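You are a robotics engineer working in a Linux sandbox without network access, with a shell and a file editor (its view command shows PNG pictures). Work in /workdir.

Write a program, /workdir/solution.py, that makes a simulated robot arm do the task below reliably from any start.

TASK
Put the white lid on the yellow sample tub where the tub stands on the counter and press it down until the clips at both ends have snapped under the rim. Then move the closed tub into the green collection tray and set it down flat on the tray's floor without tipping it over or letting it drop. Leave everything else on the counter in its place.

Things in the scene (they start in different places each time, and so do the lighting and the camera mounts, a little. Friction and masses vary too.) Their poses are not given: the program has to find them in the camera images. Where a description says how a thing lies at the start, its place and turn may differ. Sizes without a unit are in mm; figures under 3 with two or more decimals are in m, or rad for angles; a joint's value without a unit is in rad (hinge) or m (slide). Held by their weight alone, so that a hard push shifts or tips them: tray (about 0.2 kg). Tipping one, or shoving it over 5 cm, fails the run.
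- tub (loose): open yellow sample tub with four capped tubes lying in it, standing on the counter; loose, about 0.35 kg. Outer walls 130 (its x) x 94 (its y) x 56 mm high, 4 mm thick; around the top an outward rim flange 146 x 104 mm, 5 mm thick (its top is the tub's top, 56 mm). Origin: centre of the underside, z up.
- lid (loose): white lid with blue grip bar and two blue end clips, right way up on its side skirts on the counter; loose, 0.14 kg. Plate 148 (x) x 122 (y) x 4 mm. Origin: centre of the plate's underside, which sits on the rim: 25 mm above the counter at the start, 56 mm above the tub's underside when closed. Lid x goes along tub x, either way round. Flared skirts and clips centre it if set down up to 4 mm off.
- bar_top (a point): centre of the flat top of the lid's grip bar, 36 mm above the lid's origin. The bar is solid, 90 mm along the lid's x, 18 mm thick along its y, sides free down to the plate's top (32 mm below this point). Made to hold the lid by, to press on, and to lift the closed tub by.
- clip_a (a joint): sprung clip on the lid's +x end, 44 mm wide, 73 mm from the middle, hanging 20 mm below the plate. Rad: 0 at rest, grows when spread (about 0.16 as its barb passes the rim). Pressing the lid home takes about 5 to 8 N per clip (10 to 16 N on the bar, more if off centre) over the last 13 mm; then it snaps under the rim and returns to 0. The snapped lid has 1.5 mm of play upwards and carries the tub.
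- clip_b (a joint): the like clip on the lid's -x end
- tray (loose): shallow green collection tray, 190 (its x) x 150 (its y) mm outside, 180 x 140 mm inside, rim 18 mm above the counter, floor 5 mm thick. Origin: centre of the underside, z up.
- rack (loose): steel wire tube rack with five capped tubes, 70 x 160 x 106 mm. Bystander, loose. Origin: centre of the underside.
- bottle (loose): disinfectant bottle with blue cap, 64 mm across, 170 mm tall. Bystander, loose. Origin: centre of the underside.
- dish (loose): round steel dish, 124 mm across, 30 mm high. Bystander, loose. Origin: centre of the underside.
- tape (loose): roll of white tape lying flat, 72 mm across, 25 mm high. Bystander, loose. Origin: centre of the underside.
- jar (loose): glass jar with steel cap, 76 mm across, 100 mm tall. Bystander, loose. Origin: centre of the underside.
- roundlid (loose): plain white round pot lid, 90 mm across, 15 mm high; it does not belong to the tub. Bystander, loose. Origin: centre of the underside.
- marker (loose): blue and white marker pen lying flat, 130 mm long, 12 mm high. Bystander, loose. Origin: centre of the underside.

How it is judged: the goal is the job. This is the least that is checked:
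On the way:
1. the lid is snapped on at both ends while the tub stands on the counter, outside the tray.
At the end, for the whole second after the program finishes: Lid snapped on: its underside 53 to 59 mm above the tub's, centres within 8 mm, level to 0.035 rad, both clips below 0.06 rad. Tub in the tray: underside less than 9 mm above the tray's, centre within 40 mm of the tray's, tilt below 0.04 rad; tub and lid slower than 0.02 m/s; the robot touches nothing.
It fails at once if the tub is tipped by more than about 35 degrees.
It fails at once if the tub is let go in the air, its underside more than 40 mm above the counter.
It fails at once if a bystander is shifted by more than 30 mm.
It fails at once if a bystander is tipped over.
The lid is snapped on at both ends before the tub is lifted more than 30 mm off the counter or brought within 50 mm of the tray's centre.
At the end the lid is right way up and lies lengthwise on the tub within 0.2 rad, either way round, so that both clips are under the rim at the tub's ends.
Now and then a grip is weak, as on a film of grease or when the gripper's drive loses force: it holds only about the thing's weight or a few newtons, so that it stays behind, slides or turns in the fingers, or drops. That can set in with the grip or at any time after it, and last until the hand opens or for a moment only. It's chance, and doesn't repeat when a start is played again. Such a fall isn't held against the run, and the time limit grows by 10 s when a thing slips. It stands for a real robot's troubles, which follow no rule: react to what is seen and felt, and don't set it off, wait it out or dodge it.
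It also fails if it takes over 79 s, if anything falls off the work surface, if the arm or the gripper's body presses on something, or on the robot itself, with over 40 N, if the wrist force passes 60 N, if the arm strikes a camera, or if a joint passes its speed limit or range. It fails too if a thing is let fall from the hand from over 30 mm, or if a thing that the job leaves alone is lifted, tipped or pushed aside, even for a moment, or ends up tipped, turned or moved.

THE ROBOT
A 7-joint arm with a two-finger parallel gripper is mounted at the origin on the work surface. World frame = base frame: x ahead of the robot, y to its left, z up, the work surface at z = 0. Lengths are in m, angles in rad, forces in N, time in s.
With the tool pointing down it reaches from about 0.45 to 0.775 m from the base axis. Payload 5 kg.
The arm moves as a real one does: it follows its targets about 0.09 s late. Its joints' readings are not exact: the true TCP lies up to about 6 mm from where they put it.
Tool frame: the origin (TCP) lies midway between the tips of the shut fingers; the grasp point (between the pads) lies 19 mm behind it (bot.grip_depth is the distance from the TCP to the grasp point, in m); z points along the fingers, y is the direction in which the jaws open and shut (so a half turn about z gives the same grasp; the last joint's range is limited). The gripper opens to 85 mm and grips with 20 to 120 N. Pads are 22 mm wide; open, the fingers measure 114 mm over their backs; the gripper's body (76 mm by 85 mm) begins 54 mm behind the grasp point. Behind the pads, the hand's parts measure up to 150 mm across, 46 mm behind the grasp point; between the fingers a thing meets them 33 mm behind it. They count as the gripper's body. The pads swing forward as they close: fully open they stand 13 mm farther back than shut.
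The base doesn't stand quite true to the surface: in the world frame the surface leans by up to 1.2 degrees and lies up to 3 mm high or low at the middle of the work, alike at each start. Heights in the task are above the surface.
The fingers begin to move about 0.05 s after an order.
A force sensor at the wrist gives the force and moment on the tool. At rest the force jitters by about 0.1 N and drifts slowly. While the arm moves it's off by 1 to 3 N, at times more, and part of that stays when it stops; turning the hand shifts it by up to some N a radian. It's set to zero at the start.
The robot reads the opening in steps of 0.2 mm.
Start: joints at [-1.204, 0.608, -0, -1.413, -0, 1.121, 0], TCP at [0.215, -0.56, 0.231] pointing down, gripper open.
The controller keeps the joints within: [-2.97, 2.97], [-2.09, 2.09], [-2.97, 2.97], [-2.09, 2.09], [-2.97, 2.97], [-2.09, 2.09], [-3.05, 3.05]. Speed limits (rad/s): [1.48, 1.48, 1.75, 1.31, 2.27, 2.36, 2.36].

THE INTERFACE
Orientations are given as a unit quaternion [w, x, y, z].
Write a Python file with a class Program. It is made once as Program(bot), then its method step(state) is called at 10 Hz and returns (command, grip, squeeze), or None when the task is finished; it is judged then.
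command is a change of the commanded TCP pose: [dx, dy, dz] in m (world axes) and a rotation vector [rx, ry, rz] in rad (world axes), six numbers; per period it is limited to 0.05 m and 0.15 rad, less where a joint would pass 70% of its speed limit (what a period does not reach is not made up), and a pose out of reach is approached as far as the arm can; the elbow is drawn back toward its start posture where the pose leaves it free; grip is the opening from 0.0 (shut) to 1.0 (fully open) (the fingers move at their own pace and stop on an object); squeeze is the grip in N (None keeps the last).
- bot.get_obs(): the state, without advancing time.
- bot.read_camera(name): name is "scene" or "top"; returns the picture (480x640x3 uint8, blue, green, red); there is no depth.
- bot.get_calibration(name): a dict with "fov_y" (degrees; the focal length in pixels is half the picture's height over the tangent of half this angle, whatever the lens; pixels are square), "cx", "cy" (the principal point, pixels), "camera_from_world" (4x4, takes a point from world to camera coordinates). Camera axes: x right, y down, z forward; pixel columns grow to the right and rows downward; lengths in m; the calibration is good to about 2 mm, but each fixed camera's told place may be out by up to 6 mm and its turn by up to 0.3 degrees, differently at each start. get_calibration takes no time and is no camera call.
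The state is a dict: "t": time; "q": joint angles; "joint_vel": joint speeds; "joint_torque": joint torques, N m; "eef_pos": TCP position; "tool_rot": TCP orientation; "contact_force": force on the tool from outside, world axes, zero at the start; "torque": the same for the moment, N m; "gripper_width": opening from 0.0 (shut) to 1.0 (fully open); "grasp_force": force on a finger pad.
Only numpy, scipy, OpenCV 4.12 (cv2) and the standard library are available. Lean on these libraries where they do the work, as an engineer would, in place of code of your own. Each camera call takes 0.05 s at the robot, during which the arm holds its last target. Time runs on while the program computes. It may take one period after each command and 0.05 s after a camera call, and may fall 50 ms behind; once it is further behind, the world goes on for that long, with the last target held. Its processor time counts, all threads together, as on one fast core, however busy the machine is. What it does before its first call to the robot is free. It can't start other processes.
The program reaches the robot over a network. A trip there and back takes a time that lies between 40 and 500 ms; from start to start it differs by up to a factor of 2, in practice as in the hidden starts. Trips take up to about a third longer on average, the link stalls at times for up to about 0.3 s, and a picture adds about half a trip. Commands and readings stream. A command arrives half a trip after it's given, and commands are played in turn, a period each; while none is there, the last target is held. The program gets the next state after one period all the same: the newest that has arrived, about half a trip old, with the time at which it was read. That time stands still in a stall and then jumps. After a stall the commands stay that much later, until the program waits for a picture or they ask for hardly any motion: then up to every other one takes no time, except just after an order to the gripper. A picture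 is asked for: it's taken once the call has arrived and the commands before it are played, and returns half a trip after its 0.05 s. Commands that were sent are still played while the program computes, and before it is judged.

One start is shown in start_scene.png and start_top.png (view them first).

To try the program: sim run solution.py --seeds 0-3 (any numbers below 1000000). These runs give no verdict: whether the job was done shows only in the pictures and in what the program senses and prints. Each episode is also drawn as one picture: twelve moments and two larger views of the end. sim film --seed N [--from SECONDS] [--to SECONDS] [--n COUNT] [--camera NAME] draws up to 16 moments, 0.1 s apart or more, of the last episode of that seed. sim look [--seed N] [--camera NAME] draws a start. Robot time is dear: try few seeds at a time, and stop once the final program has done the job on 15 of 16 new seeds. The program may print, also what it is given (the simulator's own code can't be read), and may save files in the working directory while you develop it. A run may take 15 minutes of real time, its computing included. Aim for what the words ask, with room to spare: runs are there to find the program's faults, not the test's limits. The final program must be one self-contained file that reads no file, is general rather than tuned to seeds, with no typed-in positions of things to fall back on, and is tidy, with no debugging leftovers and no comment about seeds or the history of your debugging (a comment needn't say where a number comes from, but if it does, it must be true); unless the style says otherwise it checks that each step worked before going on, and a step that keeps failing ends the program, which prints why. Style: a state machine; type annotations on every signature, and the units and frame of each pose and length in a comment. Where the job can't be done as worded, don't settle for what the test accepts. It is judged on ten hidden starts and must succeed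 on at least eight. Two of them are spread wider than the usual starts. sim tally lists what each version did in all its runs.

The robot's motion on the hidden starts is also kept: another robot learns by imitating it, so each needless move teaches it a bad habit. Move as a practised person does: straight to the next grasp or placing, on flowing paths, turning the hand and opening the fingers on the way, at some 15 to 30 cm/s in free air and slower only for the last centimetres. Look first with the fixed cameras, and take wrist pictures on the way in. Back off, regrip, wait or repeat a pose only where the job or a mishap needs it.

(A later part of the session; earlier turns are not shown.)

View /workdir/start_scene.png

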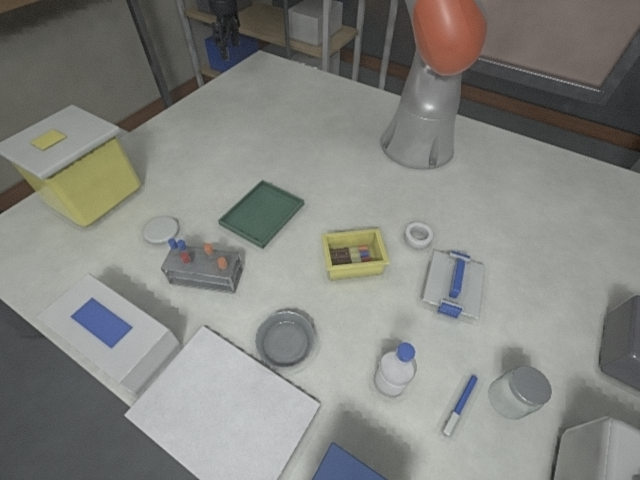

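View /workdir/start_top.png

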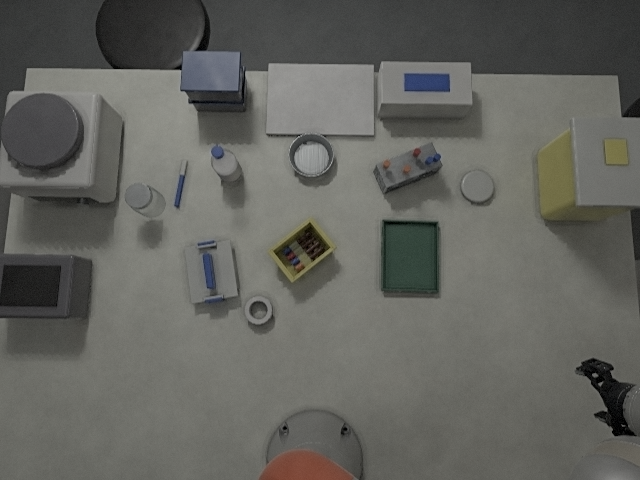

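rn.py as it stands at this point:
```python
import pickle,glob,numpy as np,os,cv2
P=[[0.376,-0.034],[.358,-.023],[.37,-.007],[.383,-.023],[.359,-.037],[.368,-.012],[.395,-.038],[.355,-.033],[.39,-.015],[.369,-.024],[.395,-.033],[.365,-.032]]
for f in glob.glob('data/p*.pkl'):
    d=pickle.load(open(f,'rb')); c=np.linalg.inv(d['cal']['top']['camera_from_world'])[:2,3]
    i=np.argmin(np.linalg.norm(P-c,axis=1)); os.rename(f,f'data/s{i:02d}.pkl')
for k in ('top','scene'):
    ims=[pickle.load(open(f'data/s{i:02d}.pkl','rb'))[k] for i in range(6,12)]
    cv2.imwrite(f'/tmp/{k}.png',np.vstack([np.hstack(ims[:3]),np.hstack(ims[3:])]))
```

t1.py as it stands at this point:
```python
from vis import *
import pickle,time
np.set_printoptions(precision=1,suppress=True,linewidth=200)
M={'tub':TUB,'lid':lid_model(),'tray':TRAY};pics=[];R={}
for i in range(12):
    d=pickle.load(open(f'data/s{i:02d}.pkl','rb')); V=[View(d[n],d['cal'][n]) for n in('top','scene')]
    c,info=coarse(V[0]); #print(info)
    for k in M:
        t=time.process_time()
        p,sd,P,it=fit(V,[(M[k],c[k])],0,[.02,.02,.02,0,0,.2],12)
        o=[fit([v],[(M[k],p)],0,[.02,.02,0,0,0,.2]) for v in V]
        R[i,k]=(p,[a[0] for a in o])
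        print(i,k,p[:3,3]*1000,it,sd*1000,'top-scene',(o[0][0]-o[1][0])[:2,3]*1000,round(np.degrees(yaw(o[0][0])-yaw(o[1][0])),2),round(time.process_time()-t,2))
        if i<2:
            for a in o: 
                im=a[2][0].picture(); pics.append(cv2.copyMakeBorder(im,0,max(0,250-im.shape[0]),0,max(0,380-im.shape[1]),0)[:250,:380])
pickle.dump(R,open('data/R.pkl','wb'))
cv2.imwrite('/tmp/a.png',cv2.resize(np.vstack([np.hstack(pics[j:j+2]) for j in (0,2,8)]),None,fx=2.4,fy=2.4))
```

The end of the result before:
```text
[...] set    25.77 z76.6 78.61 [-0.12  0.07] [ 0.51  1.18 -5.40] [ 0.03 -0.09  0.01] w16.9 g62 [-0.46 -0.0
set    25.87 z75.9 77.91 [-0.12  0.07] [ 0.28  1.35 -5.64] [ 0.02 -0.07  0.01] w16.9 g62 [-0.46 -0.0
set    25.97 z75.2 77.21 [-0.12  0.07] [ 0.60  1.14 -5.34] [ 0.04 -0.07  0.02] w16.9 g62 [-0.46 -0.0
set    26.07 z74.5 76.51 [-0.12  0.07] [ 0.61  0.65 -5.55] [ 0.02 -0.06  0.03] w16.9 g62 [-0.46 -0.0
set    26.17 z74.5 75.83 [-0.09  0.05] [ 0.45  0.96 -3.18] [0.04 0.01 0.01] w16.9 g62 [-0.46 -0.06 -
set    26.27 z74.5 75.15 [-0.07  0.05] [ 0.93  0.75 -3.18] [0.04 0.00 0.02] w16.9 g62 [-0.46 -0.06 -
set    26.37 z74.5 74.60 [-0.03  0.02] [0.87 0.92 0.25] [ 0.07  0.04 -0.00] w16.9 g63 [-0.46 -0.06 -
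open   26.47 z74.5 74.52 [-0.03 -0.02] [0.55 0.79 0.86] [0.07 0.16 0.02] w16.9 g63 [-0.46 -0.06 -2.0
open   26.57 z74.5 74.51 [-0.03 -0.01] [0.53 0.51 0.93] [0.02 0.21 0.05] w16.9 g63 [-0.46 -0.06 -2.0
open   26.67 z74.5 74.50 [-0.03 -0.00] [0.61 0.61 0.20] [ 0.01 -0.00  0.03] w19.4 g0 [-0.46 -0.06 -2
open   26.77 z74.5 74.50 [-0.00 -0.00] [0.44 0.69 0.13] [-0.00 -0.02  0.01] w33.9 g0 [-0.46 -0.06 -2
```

```bash
cd /workdir; cat > solution.py <<'E'
"""Snap the lid onto the sample tub, then stand the closed tub in the tray.

Units are m, rad, N and s unless a comment says otherwise. A pose is a 4x4 matrix.
Unless a comment says otherwise, poses and points are in the counter frame: the world
frame leaned so that the counter's surface is z = 0. The hand frame has its origin at the
TCP, y along the jaws' travel and z up, away from the fingertips.
"""
from __future__ import annotations

from collections import Counter, deque
from dataclasses import dataclass
from enum import Enum, auto
from typing import Any, Callable, Generator, Sequence

import cv2
import numpy as np
from scipy.integrate import cumulative_trapezoid
from scipy.optimize import least_squares

Array = np.ndarray


# --------------------------------------------------------------------------- geometry

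def make_pose(position: Sequence[float], rotvec: Sequence[float] = (0, 0, 0)) -> Array:
    """Pose from a position (m) and a rotation vector (rad), both in the parent frame."""
    pose = np.eye(4)
    pose[:3, :3] = Rotation.from_rotvec(rotvec).as_matrix()
    pose[:3, 3] = position
    return pose


def rotvec_of(matrix: Array) -> Array:
    """Rotation vector (rad) of a pose or a rotation matrix."""
    return Rotation.from_matrix(matrix[:3, :3]).as_rotvec()


def transform(pose: Array, points: Array) -> Array:
    """Points (m) of the pose's own frame, in its parent frame."""
    return points @ pose[:3, :3].T + pose[:3, 3]


def nudged(pose: Array, change: Array) -> Array:
    """The pose shifted (change[:3], m) and turned (change[3:], rad) in its own frame."""
    return pose @ make_pose(change[:3], change[3:])


def raised(pose: Array, height: float) -> Array:
    """The pose moved up by height (m)."""
    return make_pose((0, 0, height)) @ pose


def relative(frame: Array, pose: Array) -> Array:
    """The pose in the given frame."""
    return np.linalg.inv(frame) @ pose


def wrap(angle: float, period: float = 2 * np.pi) -> float:
    """The angle (rad) brought within half a period of zero."""
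    return (angle + period / 2) % period - period / 2


def yaw_of(pose: Array) -> float:
    """Heading (rad) of the pose's x axis."""
    return float(np.arctan2(pose[1, 0], pose[0, 0]))


def tilt_of(pose: Array) -> float:
    """Angle (rad) between the pose's z axis and that of its parent frame."""
    return float(np.arccos(np.clip(pose[2, 2], -1, 1)))


def levelled(pose: Array, height: float) -> Array:
    """The pose with its place and heading kept, but level and at z = height (m)."""
    return make_pose((*pose[:2, 3], height), (0, 0, yaw_of(pose)))


def gap(a: Array, b: Array) -> float:
    """Horizontal distance (m) between two poses."""
    return float(np.linalg.norm(a[:2, 3] - b[:2, 3]))


# The counter's lean (rad) against the robot's base; world frame.
COUNTER = make_pose((0, 0, 0), (0.003, 0.0, 0))
HALF_TURN = make_pose((0, 0, 0), (0, 0, np.pi))
TOOL_TO_HAND = make_pose((0, 0, 0), (np.pi, 0, 0))  # the hand frame in the tool frame


# ----------------------------------------------------------------------------- models

@dataclass(frozen=True)
class Model:
    """A rigid thing made of boxes that do not overlap."""
    boxes: Array            # (n, axis, low and high), m, in the thing's own frame
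    kinds: tuple[str, ...]  # each box's colour, or "mask" for what a fit must ignore

    def joined(self, other: Model, height: float) -> Model:
        """This model with another added, whose origin lies at z = height (m) in this one."""
        return Model(np.vstack([self.boxes, other.boxes + [[0], [0], [height]]]),
                     self.kinds + other.kinds)


def build_model(*parts: tuple[str, str, Sequence[float]]) -> Model:
    """Model from (kind, axis to mirror the box in or "", (x0, x1, y0, y1, z0, z1) in mm)."""
    boxes, kinds = [], []
    for kind, mirror, limits in parts:
        box = np.reshape(limits, (3, 2)) / 1000
        boxes.append(box)
        kinds.append(kind)
        if mirror:
            twin, axis = box.copy(), "xy".index(mirror)
            twin[axis] = -box[axis, ::-1]
            boxes.append(twin)
            kinds.append(kind)
    return Model(np.array(boxes), tuple(kinds))


LID_RESTING = 0.025  # m, lid's origin above the counter when it stands on its skirts
LID_CLOSED = 0.056   # m, lid's origin above the closed tub's underside
LID_PLAY = 0.0015    # m, upward play of the snapped lid
TRAY_FLOOR = 0.005   # m, tray's floor above the counter
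TIP_HEIGHT = 0.015   # m, TCP above the lid's origin when the bar is gripped
LID_WEIGHT = 1.4     # N

LID = build_model(
    ("white", "", (-73, 73, -61, 61, 0, 4)),           # plate
    ("white", "y", (-59, 59, 56, 60, -25, 0)),         # skirts
    ("white", "x", (65, 70, -25, 25, 4, 17)),          # hinge posts
    ("blue", "x", (73, 77.5, -22, 22, -19, 18)),       # clips
    ("blue", "", (-44, 44, -8.2, 8.2, 5, 35.5)))       # bar, less its rounded edges
TUB_SHELL = build_model(
    ("yellow", "x", (61, 65, -47, 47, 0, 51)), ("yellow", "y", (-61, 61, 43, 47, 0, 51)),
    ("yellow", "x", (61, 73, -52, 52, 51, 56)), ("yellow", "y", (-61, 61, 43, 52, 51, 56)))
TUB = TUB_SHELL.joined(build_model(("mask", "", (-61, 61, -43, 43, 0, 28))), 0)
CLOSED_TUB = LID.joined(TUB_SHELL, -LID_CLOSED)        # in the lid's frame
TRAY = build_model(
    ("green", "x", (90, 95, -75, 75, 0, 18)), ("green", "y", (-90, 90, 70, 75, 0, 18)),
    ("green", "", (-90, 90, -70, 70, 0, 5)))
HAND = build_model(                                    # in the hand frame, with a margin
    ("mask", "y", (-18, 18, 9, 30, -4, 22)), ("mask", "", (-20, 20, -36, 36, 22, 48)),
    ("mask", "", (-24, 24, -62, 62, 48, 78)), ("mask", "", (-46, 46, -58, 58, 78, 300)))


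@dataclass(frozen=True)
class Body:
    """A model at a pose."""
    model: Model
    pose: Array


def visible_faces(body: Body, eye: Array) -> tuple[Array, list[str]]:
    """Faces turned to the eye (m), far ones first: corners (m, body frame) and kinds."""
    boxes = body.model.boxes
    eye = transform(np.linalg.inv(body.pose), eye)
    below = boxes[:, None, :, 1] <= boxes[None, :, :, 0] + 1e-9
    behind = (below & (eye >= boxes[:, None, :, 1])
              | below.transpose(1, 0, 2) & (eye <= boxes[:, None, :, 0])).any(axis=2)
    behind &= ~behind.T
    left, quads, kinds = list(range(len(boxes))), [], []
    while left:
        i = left.pop(int(np.argmin(behind[np.ix_(left, left)].sum(axis=0))))
        for a, b, c in ((0, 1, 2), (1, 2, 0), (2, 0, 1)):
            if not boxes[i, a, 0] <= eye[a] <= boxes[i, a, 1]:
                quad = np.empty((4, 3))
                quad[:, a] = boxes[i, a, int(eye[a] > boxes[i, a, 1])]
                quad[:, b] = boxes[i, b, [0, 0, 1, 1]]
                quad[:, c] = boxes[i, c, [0, 1, 1, 0]]
                quads.append(quad)
                kinds.append(body.model.kinds[i])
    return np.array(quads), kinds


# ----------------------------------------------------------------------------- vision

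MAP_ORIGIN = np.array([0.1, -0.75])  # m, x and y of the first cell of a map of the counter
MAP_CELL = 0.005                     # m
MAP_SIZE = (170, 300)                # cells along x (columns) and y (rows)
GOOD_MATCH = 0.7                     # correlation of a model's colour with the picture's

# How far a fit may go from its first guess: m along and rad about the body's x, y and z.
ON_COUNTER = (0.02, 0.02, 0, 0, 0, 0.2)
ANY_WAY = (0.02, 0.02, 0.02, 0.4, 0.4, 0.3)
GRIPPED = (0.02, 0.02, 0, 0, 0, 0.006)
SLIPPED = (0.02, 0.02, 0.02, 0, 0.2, 0.006)


def blur(image: Array, sigma: float) -> Array:
    """Gaussian blur of sigma pixels."""
    return cv2.GaussianBlur(image, (0, 0), sigma, borderType=cv2.BORDER_REPLICATE)


def detail(image: Array, sigma: float) -> Array:
    """The image blurred by sigma pixels, without its broad shading."""
    image = blur(image, sigma)
    return image - blur(image, 2.0)


class View:
    """A picture and the camera that took it."""

    def __init__(self, picture: Array, calibration: dict[str, Any], error: Array) -> None:
        """error: the true camera frame in the told one."""
        focal = picture.shape[0] / 2 / np.tan(np.radians(calibration["fov_y"]) / 2)
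        self.lens = np.array([[focal, 0, calibration["cx"]], [0, focal, calibration["cy"]],
                              [0, 0, 1]])
        self.from_counter = relative(error, calibration["camera_from_world"] @ COUNTER)
        picture = picture.astype(np.float32)
        grey = np.median(picture[150:400:4, 100:540:4], axis=(0, 1))
        blue, green, red = cv2.split(picture * (grey.mean() / grey))
        self.brightness = cv2.cvtColor(picture, cv2.COLOR_BGR2GRAY)
        self.chroma = blue - (green + red) / 2
        total = blur(blue + green + red, 1.0) + 30
        self.colours = {  # 0 to 1: how clearly a pixel has the colour
            name: np.clip((excess / total - 0.02) / full, 0, 1) for name, excess, full in (
                ("blue", blue - np.maximum(green, red), 0.07),
                ("yellow", np.minimum(green, red) - blue, 0.09),
                ("green", green - np.maximum(red, 2 * blue - green), 0.04))}

    @property
    def eye(self) -> Array:
        """The camera's position (m)."""
        return np.linalg.inv(self.from_counter)[:3, 3]

    def project(self, points: Array) -> Array:
        """Pixels of points (m)."""
        rays = transform(self.from_counter, points) @ self.lens.T
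        return rays[..., :2] / rays[..., 2:]

    def cast(self, pixel: Array, height: float) -> Array:
        """The point (m) seen at a pixel, if it lies at z = height (m)."""
        ray = self.from_counter[:3, :3].T @ np.linalg.solve(self.lens, [*pixel, 1])
        return self.eye + ray * (height - self.eye[2]) / ray[2]

    def to_map(self, image: Array, height: float) -> Array:
        """The image as a map of the plane z = height (m)."""
        cells = np.array([[MAP_CELL, 0, MAP_ORIGIN[0]], [0, MAP_CELL, MAP_ORIGIN[1]],
                          [0, 0, height], [0, 0, 1]])
        return cv2.warpPerspective(image, self.lens @ self.from_counter[:3] @ cells, MAP_SIZE,
                                   flags=cv2.INTER_LINEAR | cv2.WARP_INVERSE_MAP)


class Patch:
    """The part of a view around one body, compared with drawings of that body.

    Each face is drawn in the flat colour that suits the picture best, so the light does
    not matter. Bodies in `under` are drawn before the body, those in `over` after it.
    """
    FINE = 4            # drawn pixels along one picture pixel
    CHROMA_BLUR = 2.05  # pixels, the cameras' blur of colour
    EDGE_BLUR = 0.8     # pixels, blur at which brightness is compared

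    def __init__(self, view: View, body: Body, under: Sequence[Body] = (),
                 over: Sequence[Body] = (), margin: int = 7) -> None:
        """margin: pixels kept around the body."""
        self.view, self.bodies, self.own = view, [*under, body, *over], len(under)
        faces = [visible_faces(each, view.eye) for each in self.bodies]
        self.quads = [quads for quads, _ in faces]
        self.kinds = np.array(["counter"] + [kind for _, kinds in faces for kind in kinds])
        solid = self.quads[self.own][np.array(faces[self.own][1]) != "mask"]
        pixels = view.project(transform(body.pose, solid.reshape(-1, 3)))
        full, least = np.array(view.chroma.shape[::-1]), 2 * margin + 8
        self.corner = np.clip(pixels.min(axis=0) - margin, 0, full - least).astype(int)
        end = np.clip(pixels.max(axis=0) + margin, self.corner + least, full).astype(int)
        self.size = tuple(int(n) for n in end - self.corner)
        self.window = np.s_[self.corner[1]:end[1], self.corner[0]:end[0]]
        self.seen = (detail(view.brightness[self.window], 0.6).ravel(),
                     view.chroma[self.window].ravel())

    def draw(self, pose: Array) -> Array:
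        """Fine image of face numbers, with the body at the pose."""
        labels = np.zeros((self.size[1] * self.FINE, self.size[0] * self.FINE), np.uint8)
        label = 0
        for i, (body, quads) in enumerate(zip(self.bodies, self.quads)):
            pixels = self.view.project(transform(pose if i == self.own else body.pose, quads))
            fine = (pixels - self.corner + 0.5) * self.FINE - 0.5
            for polygon in np.round(fine * 16).astype(np.int32):
                label += 1
                cv2.fillConvexPoly(labels, polygon, label, cv2.LINE_8, 4)
        return labels

    def paint(self, labels: Array, values: Array) -> Array:
        """Picture-sized image in which each face has its value."""
        table = np.zeros(256, np.float32)
        table[:len(values)] = values
        return cv2.resize(cv2.LUT(labels, table), self.size, interpolation=cv2.INTER_AREA)

    def filtered(self, image: Array, channel: int) -> Array:
        """A drawing as it would show in brightness (channel 0) or chroma (channel 1)."""
        return blur(image, self.CHROMA_BLUR) if channel else detail(image, self.EDGE_BLUR)

    def match(self, colour: str, reach: int) -> tuple[float, Array]:
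        """Best correlation of a colour within reach (pixels), and its shift (pixels)."""
        drawn = blur(self.paint(self.draw(self.bodies[self.own].pose), self.kinds == colour), 1.5)
        inner = drawn[reach:drawn.shape[0] - reach, reach:drawn.shape[1] - reach]
        if inner.max() < 0.5:
            return 0.0, np.zeros(2)
        scores = cv2.matchTemplate(self.view.colours[colour][self.window], inner,
                                   cv2.TM_CCOEFF_NORMED)
        _, best, _, where = cv2.minMaxLoc(scores)
        return best, np.subtract(where, reach)

    def normal_equations(self, pose: Array, axes: Array, close: bool) -> tuple[Array, Array]:
        """Robust Gauss-Newton system for nudging the pose along the given axes.

        Brightness has sharp but misleading edges, so it counts only once the fit is close.
        """
        (width, height), count = self.size, len(self.kinds)
        rows, columns = np.arange(height * self.FINE), np.arange(width * self.FINE)
        cell = (rows // self.FINE)[:, None] * width + columns // self.FINE
        cover = np.bincount((cell * count + self.draw(pose)).ravel(),
                            minlength=width * height * count)
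        cover = cover.reshape(height, width, count).astype(np.float32) / self.FINE ** 2
        masked = cv2.dilate(cover[..., self.kinds == "mask"].sum(axis=2), np.ones((3, 3)))
        used = ((masked < 0.05) & (cv2.erode(cover[..., 0], np.ones((9, 9))) < 0.95)).ravel()
        shown = np.flatnonzero(cover.sum(axis=(0, 1)) > 0.5)
        steps = np.diag([0.001] * 3 + [0.02] * 3)[axes]  # m and rad
        trials = [(self.draw(nudged(pose, step)), self.draw(nudged(pose, -step)), 2 * step.sum())
                  for step in steps]
        hessian, gradient = np.zeros((len(axes), len(axes))), np.zeros(len(axes))
        for channel, noise in ((0, 4.0), (1, 3.0)) if close else ((1, 10.0),):
            basis = self.filtered(np.ascontiguousarray(cover[..., shown]), channel)
            basis, seen = basis.reshape(-1, len(shown))[used], self.seen[channel][used]
            weights, values = np.ones(len(seen)), np.zeros(count)
            for _ in range(2):
                weighted = basis.T * weights
                solver = np.linalg.inv(weighted @ basis + 0.02 * np.eye(len(shown))) @ weighted
                values[shown] = solver @ seen
                residual = seen - basis @ values[shown]
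                weights = 1 / (1 + (residual / noise) ** 2)
            jacobian = np.column_stack([
                self.filtered(self.paint(ahead, values) - self.paint(back, values), channel)
                .ravel()[used] / span for ahead, back, span in trials])
            jacobian = jacobian - basis @ (solver @ jacobian)
            weighted = jacobian.T * weights / (30 * noise ** 2)  # some 30 pixels err alike
            hessian += weighted @ jacobian
            gradient += weighted @ residual
        return hessian, gradient


def fit(views: Sequence[View], body: Body, spread: Sequence[float], under: Sequence[Body] = (),
        over: Sequence[Body] = (), rounds: int = 10) -> Array:
    """The pose near the body's at which its drawing agrees best with the views."""
    axes = np.flatnonzero(spread)
    prior = np.diag(np.array(spread)[axes] ** -2.0)
    patches = [Patch(view, body, under, over) for view in views]
    change, close = np.zeros(6), False
    for done in range(rounds):
        systems = [patch.normal_equations(nudged(body.pose, change), axes, close)
                   for patch in patches]
        step = np.linalg.solve(prior + sum(hessian for hessian, _ in systems),
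                               sum(gradient for _, gradient in systems) - prior @ change[axes])
        change[axes] += 1.2 * step
        moved = np.abs(step * np.where(axes < 3, 1, 0.07)).max()  # m, at the body's edge
        if close and moved < 0.00015:
            break
        close = close or moved < 0.0007 or done >= rounds // 2
    return nudged(body.pose, change)


def agreement(view: View, body: Body, colour: str, under: Sequence[Body] = (),
              over: Sequence[Body] = ()) -> float:
    """Correlation of the body's parts of a colour with that colour in the view."""
    return Patch(view, body, under, over).match(colour, 1)[0]


def centred(view: View, body: Body, colour: str, under: Sequence[Body] = (),
            over: Sequence[Body] = ()) -> Body:
    """The body slid level to where its colour shows in the view, a few cm at most."""
    _, shift = Patch(view, body, under, over, margin=15).match(colour, 11)
    pose = body.pose.copy()
    pose[:3, 3] = view.cast(view.project(pose[:3, 3]) + shift, pose[2, 3])
    return Body(body.model, pose)


def search(view: View, model: Model, colour: str, base: float, top: float) -> Array:
    """Rough level pose, at z = base (m), of a model whose colour shows at z = top (m)."""
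    seen = cv2.dilate(view.to_map(view.colours[colour], top), np.ones((2, 2)))
    half = 28  # cells from the template's middle to its edge
    y, x = np.mgrid[-half:half + 1, -half:half + 1] * MAP_CELL
    outside = [np.hypot(np.maximum(abs(x - box[0].mean()) - np.ptp(box[0]) / 2, 0),
                        np.maximum(abs(y - box[1].mean()) - np.ptp(box[1]) / 2, 0))
               for box, kind in zip(model.boxes, model.kinds) if kind in (colour, "mask")]
    kinds = [kind for kind in model.kinds if kind in (colour, "mask")]
    parts = [distance < MAP_CELL / 2 for distance, kind in zip(outside, kinds) if kind == colour]
    halo = abs(np.min(outside, axis=0) - 0.02) < 0.007
    template = np.float32(np.mean([part / part.sum() for part in parts], axis=0)
                          - halo / halo.sum())
    found = []
    for degrees in range(0, 180, 5):
        turned = cv2.warpAffine(template, cv2.getRotationMatrix2D((half, half), -degrees, 1),
                                template.shape)
        _, score, _, where = cv2.minMaxLoc(cv2.matchTemplate(seen, turned, cv2.TM_CCORR))
        found.append((score, where, degrees))
    _, where, degrees = max(found)
    place = MAP_ORIGIN + (np.add(where, half) - 0.5) * MAP_CELL
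    return make_pose((*place, base), (0, 0, np.radians(degrees)))


def reconcile(views: Sequence[View], seen: Sequence[Sequence[Array]]
              ) -> tuple[list[Array], list[Array]]:
    """Camera errors and poses that explain seen[thing][view], level poses from single views.

    A camera error is the true camera frame in the told one.
    """
    marks = np.array([[0.05, 0, 0.03], [-0.05, 0, 0.03]])  # m, in a thing's frame
    pixels = [[view.project(transform(pose, marks)) for view, pose in zip(views, poses)]
              for poses in seen]
    spread = np.tile([0.003] * 3 + [0.0025] * 3, len(views))  # m and rad

    def unpack(x: Array) -> tuple[list[Array], list[Array]]:
        errors = [make_pose(e[:3], e[3:]) for e in (x[:len(spread)] * spread).reshape(-1, 6)]
        return errors, [poses[0] @ make_pose((dx, dy, 0), (0, 0, turn)) for poses, (dx, dy, turn)
                        in zip(seen, x[len(spread):].reshape(-1, 3) / 100)]

    def residuals(x: Array) -> Array:
        errors, poses = unpack(x)
        terms = [x[:len(spread)]]
        for i, (view, error) in enumerate(zip(views, errors)):
            told = np.linalg.inv(view.from_counter) @ relative(error, view.from_counter)
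            terms += [(view.project(transform(told @ pose, marks)) - pair[i]).ravel() / 0.25
                      for pose, pair in zip(poses, pixels)]
        return np.concatenate(terms)

    return unpack(least_squares(residuals, np.zeros(len(spread) + 3 * len(seen)),
                                method="lm", ftol=1e-3).x)


def find_clutter(views: Sequence[View], known: Sequence[Body]) -> tuple[Array, Array]:
    """Maps (0 to 1) of where other things may stand: any, and those that are tall."""
    outlines = []
    for view in views:
        shade = np.log(blur(view.brightness, 1.0) + 10)
        slope = cv2.magnitude(cv2.Sobel(shade, -1, 1, 0), cv2.Sobel(shade, -1, 0, 1)) / 8
        edges = np.uint8(slope > 0.025)
        for body in known:
            quads, _ = visible_faces(body, view.eye)
            pixels = view.project(transform(body.pose, quads.reshape(-1, 3)))
            hull = cv2.convexHull(np.int32(pixels))
            cv2.fillConvexPoly(edges, hull, 0)
            cv2.polylines(edges, [hull], True, 0, 10)
        disc = cv2.getStructuringElement(cv2.MORPH_ELLIPSE, (31, 31))
        solid = cv2.morphologyEx(edges, cv2.MORPH_CLOSE, disc)
        outlines.append(np.float32(cv2.morphologyEx(solid, cv2.MORPH_OPEN, np.ones((7, 7)))))
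    low, tall = (np.minimum(*[view.to_map(outline, height)
                              for view, outline in zip(views, outlines)])
                 for height in (0.02, 0.095))
    return blur(np.maximum(low, tall), 2.0), blur(tall, 2.0)


# ----------------------------------------------------------------------------- motion

PERIOD = 0.1         # s
CRUISE = 0.28        # m/s, across the counter
CLIMB = 0.2          # m/s, up and down
TURN_RATE = 1.15     # rad/s, of the hand and of its last joint
ELBOW_RATE = 0.6     # rad/s
WRIST_RANGE = 2.55   # rad, what is used of the last joint's range
RADII = (0.45, 0.72)  # m, distances from the base axis between which paths are kept
FULL_OPENING = 0.085  # m


def polar(hand: Array) -> Array:
    """Radius (m), bearing and last joint (rad), and tilt (rotation vector) of a hand pose."""
    bearing, yaw = np.arctan2(hand[1, 3], hand[0, 3]), yaw_of(hand)
    return np.r_[np.hypot(*hand[:2, 3]), bearing, wrap(bearing - yaw),
                 rotvec_of(hand @ make_pose((0, 0, 0), (0, 0, -yaw)))]


def eased(cruising: float, ramp: float) -> tuple[Array, Array]:
    """Times (s) and progress (0 to 1) of a move that takes `cruising` s at full speed."""
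    cruising = max(cruising, 1e-4)
    ramp = min(ramp, np.sqrt(cruising * ramp))
    times = np.linspace(0, max(cruising, ramp) + ramp, 100)
    speed = np.sin(np.pi / 2 * np.minimum(np.minimum(times, times[::-1]) / ramp, 1)) ** 2
    progress = cumulative_trapezoid(speed, times, initial=0)
    return times, progress / progress[-1]


def choose_route(start: Array, goal: Array, hazard: Array) -> Array:
    """Rows of polar() from start to goal, bowed to be short and to keep off the hazard map."""
    share = np.linspace(0, 1, 41)
    direct = polar(start) + share[:, None] * (polar(goal) - polar(start))
    inner, outer = min(RADII[0], *direct[:, 0]), max(RADII[1], *direct[:, 0])
    along, across = np.meshgrid(np.linspace(-0.08, 0.08, 9), np.linspace(-0.065, 0.065, 7))
    footprint = (along + 1j * across).ravel()  # m, the lid's, in the hand frame
    best, least = direct, np.inf
    for bow in np.linspace(-0.16, 0.12, 29):
        route = direct.copy()
        route[:, 0] += bow * np.sin(np.pi * share)
        if route[:, 0].min() < inner - 1e-6 or route[:, 0].max() > outer + 1e-6:
            continue
        places = route[:, 0] * np.exp(1j * route[:, 1])
        swept = places[:, None] + np.exp(1j * (route[:, 1:2] - route[:, 2:3])) * footprint
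        risk = cv2.remap(hazard, np.float32((swept.real - MAP_ORIGIN[0]) / MAP_CELL),
                         np.float32((swept.imag - MAP_ORIGIN[1]) / MAP_CELL), cv2.INTER_LINEAR)
        cost = abs(np.diff(places)).sum() + risk.mean()
        if cost < least:
            best, least = route, cost
    return best


def plan(start: Array, goal: Array, height: float, hazard: Array, rise_first: float = 0.0,
         drop_last: float = 0.0) -> list[Array]:
    """Hand poses, one a period, of a flowing move from start to goal by way of z = height.

    The first rise_first (m) and the last drop_last (m) of it are vertical.
    """
    route = choose_route(start, goal, hazard)
    radius, bearing, wrist = route[:, :3].T
    elbow = np.arccos(np.clip((radius ** 2 - 0.3364) / 0.336, -1, 1))  # links of 0.42 and 0.40 m
    stretches = np.max([abs(np.diff(radius * np.exp(1j * bearing))) / CRUISE,
                        abs(np.diff(wrist)) / TURN_RATE, abs(np.diff(bearing - wrist)) / TURN_RATE,
                        abs(np.diff(elbow)) / ELBOW_RATE], axis=0) + 1e-9
    marks = np.r_[0, np.cumsum(stretches)]
    rise, drop = height - start[2, 3], height - goal[2, 3]
    across = eased(marks[-1], 0.7)
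    up = eased(max(abs(rise) / CLIMB, marks[-1] if rise < 0 else 0), 0.5)
    down = eased(abs(drop) / CLIMB, 0.55)
    overlap = 0.15  # s, in which an eased move covers next to nothing
    setting_off = max(np.interp(rise_first / max(rise, 1e-6), up[1], up[0]) - overlap, 0)
    arriving = setting_off + across[0][-1] - overlap
    sinking = max(arriving - np.interp(1 - drop_last / max(drop, 1e-6), down[1], down[0]),
                  up[0][-1] - 2 * overlap, 0)
    end = max(arriving + overlap, up[0][-1], sinking + down[0][-1])
    poses = []
    for t in np.arange(1, np.ceil(end / PERIOD - 0.3) + 1) * PERIOD:
        mark = np.interp(t - setting_off, *across) * marks[-1]
        radius, bearing, wrist, *tilt = (np.interp(mark, marks, column) for column in route.T)
        z = start[2, 3] + rise * np.interp(t, *up) - drop * np.interp(t - sinking, *down)
        poses.append(make_pose((radius * np.cos(bearing), radius * np.sin(bearing), z), tilt)
                     @ make_pose((0, 0, 0), (0, 0, bearing - wrist)))
    return poses[:-1] + [goal]


class Arm:
    """The robot's latest readings and the hand's target."""

    def __init__(self, state: dict[str, Any]) -> None:
        self.forces: deque[float] = deque(maxlen=10)  # N, upward on the hand, the newest last
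        self.time = -1.0
        self.read(state)
        self.target = self.pose.copy()  # hand pose asked for
        self.sent = self.pose.copy()    # hand pose asked for in the period before
        self.opening = FULL_OPENING     # m, asked for

    def read(self, state: dict[str, Any]) -> None:
        """Take in a state of the robot."""
        tool = make_pose(state["eef_pos"],
                         Rotation.from_quat(state["tool_rot"], scalar_first=True).as_rotvec())
        self.pose = relative(COUNTER, tool) @ TOOL_TO_HAND
        self.width = state["gripper_width"] * FULL_OPENING  # m
        self.pad_force = state["grasp_force"]
        self.force = float(state["contact_force"][2])
        if state["t"] > self.time:
            self.forces.append(self.force)
        self.time = state["t"]

    def command(self) -> Array:
        """The change of target since the last call: m and rad, world axes."""
        new, old = COUNTER @ self.target, COUNTER @ self.sent
        self.sent = self.target.copy()
        return np.r_[new[:3, 3] - old[:3, 3], rotvec_of(new[:3, :3] @ old[:3, :3].T)]

    def nearest_way_round(self, thing: Array, in_hand: Array) -> Array:
        """Hand pose that puts a thing, held at in_hand (hand frame), at a pose either way round."""
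        def effort(hand: Array) -> float:
            _, bearing, wrist = polar(hand)[:3] - polar(self.target)[:3]
            return abs(wrist) + abs(bearing - wrist) + 100 * (abs(polar(hand)[2]) > WRIST_RANGE)

        return min((pose @ np.linalg.inv(in_hand) for pose in (thing, thing @ HALF_TURN)),
                   key=effort)

    def safe_lead(self) -> float:
        """How far (m) the target may lie below the hand for a hard stop to take under 40 N."""
        stiffness = 72e3 * (0.43 / np.hypot(*self.pose[:2, 3])) ** 1.7  # N/m, as measured
        return 38.0 / stiffness


# ---------------------------------------------------------------------- state machine

SQUEEZE = 50.0        # N
OPENING = 0.05        # m, of the jaws around the 18 mm bar
FREE_HEIGHT = 0.125   # m, TCP of the empty hand on its way
HOVER = 0.05          # m, carried lid above its seat: the skirts clear the rim by 25 mm
TUB_LIFT = 0.048      # m, carried tub above the counter
MOST_TRIES = 4        # of any one step


class State(Enum):
    """The steps of the job."""
    SURVEY = auto()
    GRASP = auto()
    CARRY_LID = auto()
    ALIGN = auto()
    PRESS = auto()
    CARRY_TUB = auto()
    SET_DOWN = auto()
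    RELEASE = auto()
    PUT_BACK = auto()
    RELOCATE = auto()
    DONE = auto()


class GiveUp(Exception):
    """The job cannot go on; the message says why."""


Step = Generator[None, None, State]  # yields once a period, returns the next state
Move = Generator[None, None, bool]   # yields once a period, returns whether it worked


class Program:
    """Runs the state machine, one period at each call of step()."""

    def __init__(self, bot: Any) -> None:
        cv2.setNumThreads(1)
        self.bot = bot
        self.arm: Arm | None = None
        self.machine = self.run()
        self.camera_errors = {"top": np.eye(4), "scene": np.eye(4)}
        self.lid = self.tub = self.tray = np.eye(4)  # where each was last known to stand
        self.lid_home = np.eye(4)                    # where the lid first stood
        self.in_hand = np.eye(4)                     # the lid in the hand frame
        self.hazard_empty = self.hazard_laden = np.zeros(MAP_SIZE[::-1], np.float32)
        self.closed = False      # the lid has been pressed home
        self.slipped = False     # the lid may have moved in the fingers since it was gripped
        self.empty_force = 0.0   # N, what the wrist would read with nothing in the hand
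        self.mishaps: Counter[State] = Counter()
        self.state = State.SURVEY

    def step(self, state: dict[str, Any]) -> tuple[Array, float, float] | None:
        """One period: the pose change (m and rad, world axes), opening (0 to 1) and squeeze."""
        if self.arm is None:
            self.arm = Arm(state)
        self.arm.read(state)
        try:
            next(self.machine)
        except StopIteration:
            return None
        except GiveUp as reason:
            print(f"Gave up in {self.state.name}: {reason}")
            return None
        return self.arm.command(), self.arm.opening / FULL_OPENING, SQUEEZE

    def run(self) -> Generator[None, None, None]:
        """Go from state to state until the job is done."""
        steps: dict[State, Callable[[], Step]] = {
            State.SURVEY: self.survey, State.GRASP: self.grasp, State.CARRY_LID: self.carry_lid,
            State.ALIGN: self.align, State.PRESS: self.press, State.CARRY_TUB: self.carry_tub,
            State.SET_DOWN: self.set_down, State.RELEASE: self.release,
            State.PUT_BACK: self.put_back, State.RELOCATE: self.relocate}
        while self.state is not State.DONE:
            self.state = yield from steps[self.state]()
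        print("Done: the closed tub stands in the tray.")

    def mishap(self, what: str, remedy: State) -> State:
        """Report a failed step and return the state that mends it, unless it keeps failing."""
        self.mishaps[self.state] += 1
        if self.mishaps[self.state] >= MOST_TRIES:
            raise GiveUp(f"{what}, and this step has failed {MOST_TRIES} times")
        print(f"{self.arm.time:.1f} s, {self.state.name}: {what}")
        return remedy

    # ----- senses and moves that the states share

    def look(self, camera: str) -> View:
        """Take a picture, and the readings that go with it."""
        picture = self.bot.read_camera(camera)
        self.arm.read(self.bot.get_obs())
        return View(picture, self.bot.get_calibration(camera), self.camera_errors[camera])

    def holding(self) -> bool:
        """Whether the bar is between the pads."""
        return 0.012 < self.arm.width < 0.024

    def follow(self, poses: Sequence[Array], check: Callable[[], bool] | None = None) -> Move:
        """Lead the hand through the poses; brake if the check fails."""
        for i, pose in enumerate(poses):
            if check is not None and not check():
                for ahead in (1, 2) if i else ():
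                    if i + ahead < len(poses):
                        step = poses[i + ahead][:3, 3] - poses[i + ahead - 1][:3, 3]
                        step[2] = max(step[2], 0)
                        self.arm.target = make_pose(step * (1 - ahead / 3)) @ self.arm.target
                        yield
                return False
            self.arm.target = pose
            yield
        return True

    def wait_until(self, condition: Callable[[], bool], timeout: float) -> Move:
        """Hold still until the condition is met, or for timeout (s) at most."""
        deadline = self.arm.time + timeout
        while not condition():
            if self.arm.time > deadline:
                return False
            yield
        return True

    def settle(self, within: float) -> Move:
        """Wait for the hand to come within (m) of its target, or else take up where it is."""
        arm = self.arm
        arrived = yield from self.wait_until(
            lambda: np.linalg.norm(arm.pose[:3, 3] - arm.target[:3, 3]) < within, 1.5)
        if not arrived:
            arm.target, arm.sent = arm.pose.copy(), arm.pose.copy()
        return arrived

    def lower_to_rest(self, play: float, load: float) -> Move:
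        """Lower the hand until a support takes the load (N), the first play (m) of it softly."""
        arm, bottom = self.arm, self.arm.target[2, 3] - 0.04
        hanging, deadline = float(np.median(list(arm.forces)[-3:])), arm.time + 15
        while arm.force - hanging < load:
            if arm.target[2, 3] < bottom or arm.time > deadline or not self.holding():
                return False
            touching = arm.force - hanging > 1.2
            if not touching:
                hanging += 0.2 * (arm.force - hanging)
            floor = arm.pose[2, 3] - arm.safe_lead() - (0 if touching else play)
            arm.target = raised(arm.target, -np.clip(arm.target[2, 3] - floor, 0, 0.0008))
            yield
        return True

    def lid_model(self) -> Model:
        """What is lifted by the bar."""
        return CLOSED_TUB if self.closed else LID

    def lid_on_tub(self) -> bool:
        """Whether the lid stands squarely on the tub, pressed home or not."""
        lid = relative(self.tub, self.lid)
        return bool(np.hypot(*lid[:2, 3]) < 0.008 and abs(wrap(yaw_of(lid), np.pi)) < 0.08
                    and -0.005 < lid[2, 3] - LID_CLOSED < 0.016 and tilt_of(lid) < 0.15)

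    def tub_in_tray(self) -> bool:
        """Whether the closed tub stands flat on the tray's floor, clear of its rim."""
        corners = np.array([[x, y, -LID_CLOSED] for x in (-0.065, 0.065) for y in (-0.047, 0.047)])
        corners = transform(relative(self.tray, self.lid), corners) - [0, 0, TRAY_FLOOR]
        return self.closed and bool((abs(corners) < [0.084, 0.064, 0.006]).all())

    # ----- the states

    def survey(self) -> Step:
        """Find the three things and the clutter, and make the two cameras agree."""
        views = top, scene = self.look("top"), self.look("scene")
        things = (("lid", LID, "blue", LID_RESTING, 0.05), ("tub", TUB, "yellow", 0.0, LID_CLOSED),
                  ("tray", TRAY, "green", 0.0, 0.012))
        seen = []
        for name, model, colour, base, height in things:
            pose, poses = search(top, model, colour, base, height), []
            for view in views:
                pose = fit([view], centred(view, Body(model, pose), colour), ON_COUNTER)
                if agreement(view, Body(model, pose), colour) < GOOD_MATCH - 0.15:
                    yield
                    return self.mishap(f"the {name} is not seen clearly", State.SURVEY)
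                poses.append(pose)
            seen.append(poses)
        errors, (self.lid, self.tub, self.tray) = reconcile(views, seen)
        self.camera_errors = dict(zip(("top", "scene"), errors))
        self.lid_home = self.lid
        for view, error in zip(views, errors):
            view.from_counter = relative(error, view.from_counter)
        clutter, tall = find_clutter(
            (top, scene), (Body(LID, self.lid), Body(TUB, self.tub), Body(TRAY, self.tray)))
        self.hazard_empty, self.hazard_laden = 2 * tall, 2 * clutter + 20 * tall
        return State.GRASP

    def grasp(self) -> Step:
        """Reach for the bar and shut the fingers on it."""
        arm = self.arm
        self.in_hand, self.slipped = make_pose((0, 0, -TIP_HEIGHT)), False
        goal = arm.nearest_way_round(self.lid, self.in_hand)
        arm.opening = OPENING
        tilted = tilt_of(self.lid) > 0.1
        approach = goal @ make_pose((0, 0, 0.035 if tilted else 0))
        height = max(FREE_HEIGHT, approach[2, 3] + 0.045)
        if gap(arm.target, approach) < 0.03:
            height = max(arm.target[2, 3], approach[2, 3] + 0.035)
        path = plan(arm.target, approach, height, self.hazard_empty, 0.0, 0.0 if tilted else 0.03)
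        if tilted:
            path += [goal @ make_pose((0, 0, left)) for left in np.linspace(0.03, 0, 7)]
        yield from self.follow(path)
        self.empty_force = float(np.median(arm.forces))
        arm.opening = 0.0
        yield from self.wait_until(lambda: arm.pad_force > SQUEEZE / 2 or arm.width < 0.005, 1.5)
        if not self.holding() or arm.pad_force < SQUEEZE / 2:
            return self.mishap("no firm grip on the bar", State.RELEASE)
        if self.closed:
            return State.CARRY_TUB
        return State.PRESS if self.lid_on_tub() else State.CARRY_LID

    def carry_lid(self) -> Step:
        """Lift the lid and bring it over the tub."""
        arm = self.arm
        goal = arm.nearest_way_round(raised(self.tub, LID_CLOSED + HOVER), self.in_hand)
        height = max(goal[2, 3], arm.target[2, 3] + 0.035)
        path = plan(arm.target, goal, height, self.hazard_laden, rise_first=0.055)
        if not (yield from self.follow(path, self.holding)):
            return self.mishap("the lid slipped out of the fingers", State.RELEASE)
        yield
        return State.ALIGN

    def align(self) -> Step:
        """See how the lid hangs over the tub, both in the same camera."""
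        arm = self.arm
        view = self.look("scene")
        if not self.holding():
            return self.mishap("the lid slipped out of the fingers", State.RELEASE)
        hand, tub = arm.pose, [Body(TUB, self.tub)]
        held = centred(view, Body(LID.joined(HAND, TIP_HEIGHT), hand @ self.in_hand), "blue", tub)
        held = Body(held.model, fit([view], held, GRIPPED, tub))
        loose = Body(held.model, fit([view], held, SLIPPED, tub, rounds=6))
        slip = relative(held.pose, loose.pose)
        if slip[2, 3] < -0.007 or tilt_of(slip) > 0.06:
            self.slipped = True
            held = Body(held.model, fit([view], loose, SLIPPED, tub))
        self.in_hand = relative(hand, held.pose)
        self.empty_force = arm.force + LID_WEIGHT
        if agreement(view, held, "blue", tub) < GOOD_MATCH or tilt_of(self.in_hand) > 0.3:
            self.slipped = True
            return self.mishap("the lid hangs badly in the fingers", State.PUT_BACK)
        yield from self.settle(0.002)
        return State.PRESS

    def press(self) -> Step:
        """Lower the lid onto the tub and press until it meets the rim.

        Rim and arm are so stiff that a force reading comes too late to stop on. Wherever
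        the lid may meet the rim, the target therefore leads the hand only by a safe way.
        """
        arm = self.arm
        seat = arm.nearest_way_round(raised(self.tub, LID_CLOSED), self.in_hand)
        start = relative(seat, arm.target)
        height = start[2, 3]  # m, this and all heights here above the expected seat
        if height < LID_RESTING:
            seat, start = raised(arm.target, -height), np.eye(4)
        aside = np.r_[start[:2, 3], 0, rotvec_of(start)]
        aiming = 5 + int(tilt_of(start) / 0.05)  # periods
        creep_from, clips_felt, periods = 0.0028, False, 0
        deadline = arm.time + 25
        while True:
            now, force = arm.pose[2, 3] - seat[2, 3], arm.force - self.empty_force + LID_WEIGHT
            if force > (20 if now < 0.004 else 28):
                break
            if not self.holding() or height < -0.03 or arm.time > deadline:
                return self.mishap("the lid met no seat", State.RELEASE)
            if force > 3.5 and not clips_felt:  # the clips resist some 10 mm above the seat
                clips_felt, creep_from = True, max(creep_from, now - 0.008)
            if self.slipped and now > 0.016 or force > 17:
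                floor = min(0.031, now - arm.safe_lead())
            else:
                floor = max(min(0.027, now - 0.0052), min(creep_from, now - arm.safe_lead()))
            periods += 1
            speed = min(0.016 + 2.0 * max(height - 0.03, 0), 0.025 * periods)  # m/s
            height = min(height, max(floor, height - speed * PERIOD))
            left = np.cos(np.pi / 2 * min(periods / aiming, 1)) ** 2
            arm.target = raised(nudged(seat, left * aside), height)
            yield
        self.lid = levelled(arm.pose @ self.in_hand, LID_CLOSED)
        if now < 0.012:
            self.tub = levelled(self.lid, 0.0)
        self.in_hand = relative(arm.pose, self.lid) if now < 0.012 else self.in_hand
        if now >= 0.012:
            return self.mishap("the lid caught on the rim", State.PUT_BACK)
        self.closed = True
        if self.slipped or abs(now) > 0.005:
            return self.mishap("the bar slid in the fingers", State.RELEASE)
        return State.CARRY_TUB

    def carry_tub(self) -> Step:
        """Lift the closed tub, weighing it on the way up, and bring it down into the tray."""
        arm, loads = self.arm, []
        start = arm.target[2, 3]

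        def snapped() -> bool:
            lift = arm.pose[2, 3] - start
            if lift > 0.003 and len(loads) < 4:
                loads.append(self.empty_force - arm.force)
            return len(loads) < 4 or np.mean(loads) > LID_WEIGHT + 1.7

        rest = raised(self.tray, TRAY_FLOOR + LID_CLOSED + LID_PLAY)
        goal = arm.nearest_way_round(raised(rest, 0.004), self.in_hand)
        height = max(goal[2, 3] - 0.004 - TRAY_FLOOR + TUB_LIFT, start + 0.03)
        path = plan(arm.target, goal, height, self.hazard_laden, 0.028, 0.014)
        if (yield from self.follow(path, lambda: self.holding() and snapped())):
            return State.SET_DOWN
        if (yield from self.wait_until(lambda: not self.holding(), 0.3)):
            return self.mishap("the tub slipped out of the fingers", State.RELEASE)
        self.closed = False
        return self.mishap("the tub did not come up with the lid", State.PUT_BACK)

    def set_down(self) -> Step:
        """Feel for the tray's floor."""
        yield from self.settle(0.001)
        if not (yield from self.lower_to_rest(0.8 * LID_PLAY, 3.0)):
            if self.holding():
                raise GiveUp("the tub met no floor")
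            return self.mishap("the tub slipped out of the fingers", State.RELEASE)
        self.lid = levelled(self.arm.pose @ self.in_hand, TRAY_FLOOR + LID_CLOSED)
        return State.RELEASE

    def put_back(self) -> Step:
        """Stand the lid where it first stood, so that it can be gripped afresh."""
        arm = self.arm
        spare = 0.012 if self.slipped else 0.005  # m
        goal = arm.nearest_way_round(raised(self.lid_home, spare), self.in_hand)
        height = max(LID_CLOSED + HOVER - self.in_hand[2, 3], arm.target[2, 3])
        path = plan(arm.target, goal, height, self.hazard_laden, 0.03, 0.05)
        if (yield from self.follow(path, self.holding)):
            yield from self.settle(0.001)
            if not (yield from self.lower_to_rest(0.0, 3.0)) and self.holding():
                raise GiveUp("the lid met no counter")
        yield from self.let_go()
        return State.RELOCATE

    def let_go(self) -> Move:
        """Open the fingers and draw the hand up clear of the bar."""
        arm = self.arm
        arm.opening = OPENING
        for _ in range(2):
            yield
        hand = arm.target
        goal = raised(hand @ make_pose((0, 0, 0.03)), 0.035)
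        return (yield from self.follow(plan(hand, goal, goal[2, 3], self.hazard_empty)))

    def release(self) -> Step:
        """Let go, and see whether the lid stands where it is thought to."""
        yield from self.let_go()
        yield
        view, hand = self.look("scene"), [Body(HAND, self.arm.pose)]
        under = [Body(TRAY, self.tray)] + ([] if self.closed else [Body(TUB, self.tub)])
        body = centred(view, Body(self.lid_model(), self.lid), "blue", under, hand)
        body = Body(body.model, fit([view], body, ON_COUNTER, under, hand))
        if (agreement(view, body, "blue", under, hand) < GOOD_MATCH + 0.1
                or gap(body.pose, self.lid) > 0.012):
            return State.RELOCATE
        self.lid = body.pose
        return State.DONE if self.tub_in_tray() else State.GRASP

    def relocate(self) -> Step:
        """Take the arm out of the top camera's way and find the things again."""
        arm = self.arm
        _, bearing, wrist = polar(arm.target)[:3]
        bearing = np.copysign(1.1, bearing)
        aside = make_pose((0.48 * np.cos(bearing), 0.48 * np.sin(bearing), 0.22),
                          (0, 0, bearing - wrist))
        yield from self.follow(plan(arm.target, aside, aside[2, 3], self.hazard_empty))
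        views = top, scene = self.look("top"), self.look("scene")
        lid = self.find_lid(top, scene)
        if lid is None:
            return self.mishap("the lid is not seen right way up", State.RELOCATE)
        self.lid, over = lid, [Body(self.lid_model(), lid)]
        if not self.closed:
            tub = centred(scene, Body(TUB, self.tub), "yellow", over=over)
            self.tub = fit(views, tub, ON_COUNTER, over=over)
            over.insert(0, Body(TUB, self.tub))
        tray = centred(top, Body(TRAY, self.tray), "green", over=over)
        self.tray = fit(views, tray, ON_COUNTER, over=over)
        return State.DONE if self.tub_in_tray() else State.GRASP

    def find_lid(self, top: View, scene: View) -> Array | None:
        """Pose of the lid at any height and tilt, or None if it is not seen right way up."""
        model, rough = self.lid_model(), search(top, LID, "blue", 0.04, 0.065)
        pixel = top.project(raised(rough, 0.025)[:3, 3])
        guesses = [make_pose(top.cast(pixel, z + 0.025) - [0, 0, 0.025], (0, 0, yaw_of(rough)))
                   for z in np.arange(0.02, 0.095, 0.006)]
        guess = max(guesses, key=lambda pose: agreement(scene, Body(model, pose), "blue"))
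        best, best_score = None, GOOD_MATCH
        for roll, pitch in ((0, 0), (0.4, 0), (-0.4, 0), (0, 0.35), (0, -0.35)):
            start = guess @ make_pose((0, 0, 0.02), (roll, pitch, 0)) @ make_pose((0, 0, -0.02))
            pose = fit((top, scene), Body(model, start), ANY_WAY, rounds=16)
            score = min(agreement(view, Body(model, pose), "blue") for view in (top, scene))
            if score > best_score and tilt_of(pose) < 0.8:
                best, best_score = pose, score
            if best_score > 0.88:
                break
        return levelled(best, best[2, 3]) if best is not None and tilt_of(best) < 0.04 else best
E
sed -i 's/^from scipy.optimize import least_squares/&\nfrom scipy.spatial.transform import Rotation/' solution.py
cat > t3.py <<'E'
import solution as S, pickle,time,numpy as np,cv2,sys
from solution import *
np.set_printoptions(precision=1,suppress=True,linewidth=200)
class Bot:
    def __init__(s,d): s.d=d
    def read_camera(s,n): return s.d[n]
    def get_obs(s): return s.d['st']
    def get_calibration(s,n): return s.d['cal'][n]
def surveyed(d):
    P=Program(Bot(d)); P.arm=Arm(d['st'])
    try: next(P.survey()); print('FAILED')
    except StopIteration: pass
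    return P
if __name__=='__main__':
  ag=S.agreement; rc=S.reconcile; A=[]
  def ag2(*a,**k): r=ag(*a,**k); A.append(round(r,2)); return r
  def rc2(v,seen):
    e,p=rc(v,seen); out=[]
    for ps,q in zip(seen,p):
        for vv,ee,pp in zip(v,e,ps):
            told=np.linalg.inv(vv.from_counter)@relative(ee,vv.from_counter)
            out+=list(vv.project((told@q)[:3,3])-vv.project(pp[:3,3]))
    print('   res px*10',np.array(out)*10); return e,p
  S.agreement=ag2;S.reconcile=rc2; ims=[]
  for i in range(12):
    d=pickle.load(open(f'data/s{i:02d}.pkl','rb')); t=time.process_time();A.clear()
    P=surveyed(d); print(i,round(time.process_time()-t,2),A,[x[:2,3]*1e3 for x in(P.lid,P.tub,P.tray)])
    v=View(d['top'],d['cal']['top'],P.camera_errors['top']); im=v.to_map(d['top'],.04).astype(float)*1.3
    im[...,2]+=P.hazard_empty*60; im[...,1]+=(P.hazard_laden-10*P.hazard_empty)*25
    im=cv2.resize(np.clip(im,0,255).astype(np.uint8),None,fx=2,fy=2); ih=make_pose((0,0,-.015))
    for T,h,hz,col in((P.lid,.125,P.hazard_empty,(255,255,255)),(raised(P.tub,.106),.121,P.hazard_laden,(255,0,0)),(raised(P.tray,.066),.12,P.hazard_laden,(0,255,255))):
        g=P.arm.nearest_way_round(T,ih); path=plan(P.arm.target,g,h,hz,.03,.02); P.arm.target=g
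        for k,p in enumerate(path):
            f=lambda q:np.int32((q[...,:2]-MAP_ORIGIN)/MAP_CELL*2)
            cv2.circle(im,tuple(map(int,f(p[:3,3]))),1,col,-1)
            if k%5==0 and col[1]!=col[0]: cv2.polylines(im,[f(transform(p,np.array([[.077,.061,0],[.077,-.061,0],[-.077,-.061,0],[-.077,.061,0]])))],True,col,1)
    ims.append(im.transpose(1,0,2)[::-1,::-1])
  cv2.imwrite('/tmp/a.png',np.vstack([np.hstack(ims[j:j+3]) for j in(0,3,6,9)]))
E
OPENBLAS_NUM_THREADS=1 python3 t3.py
```

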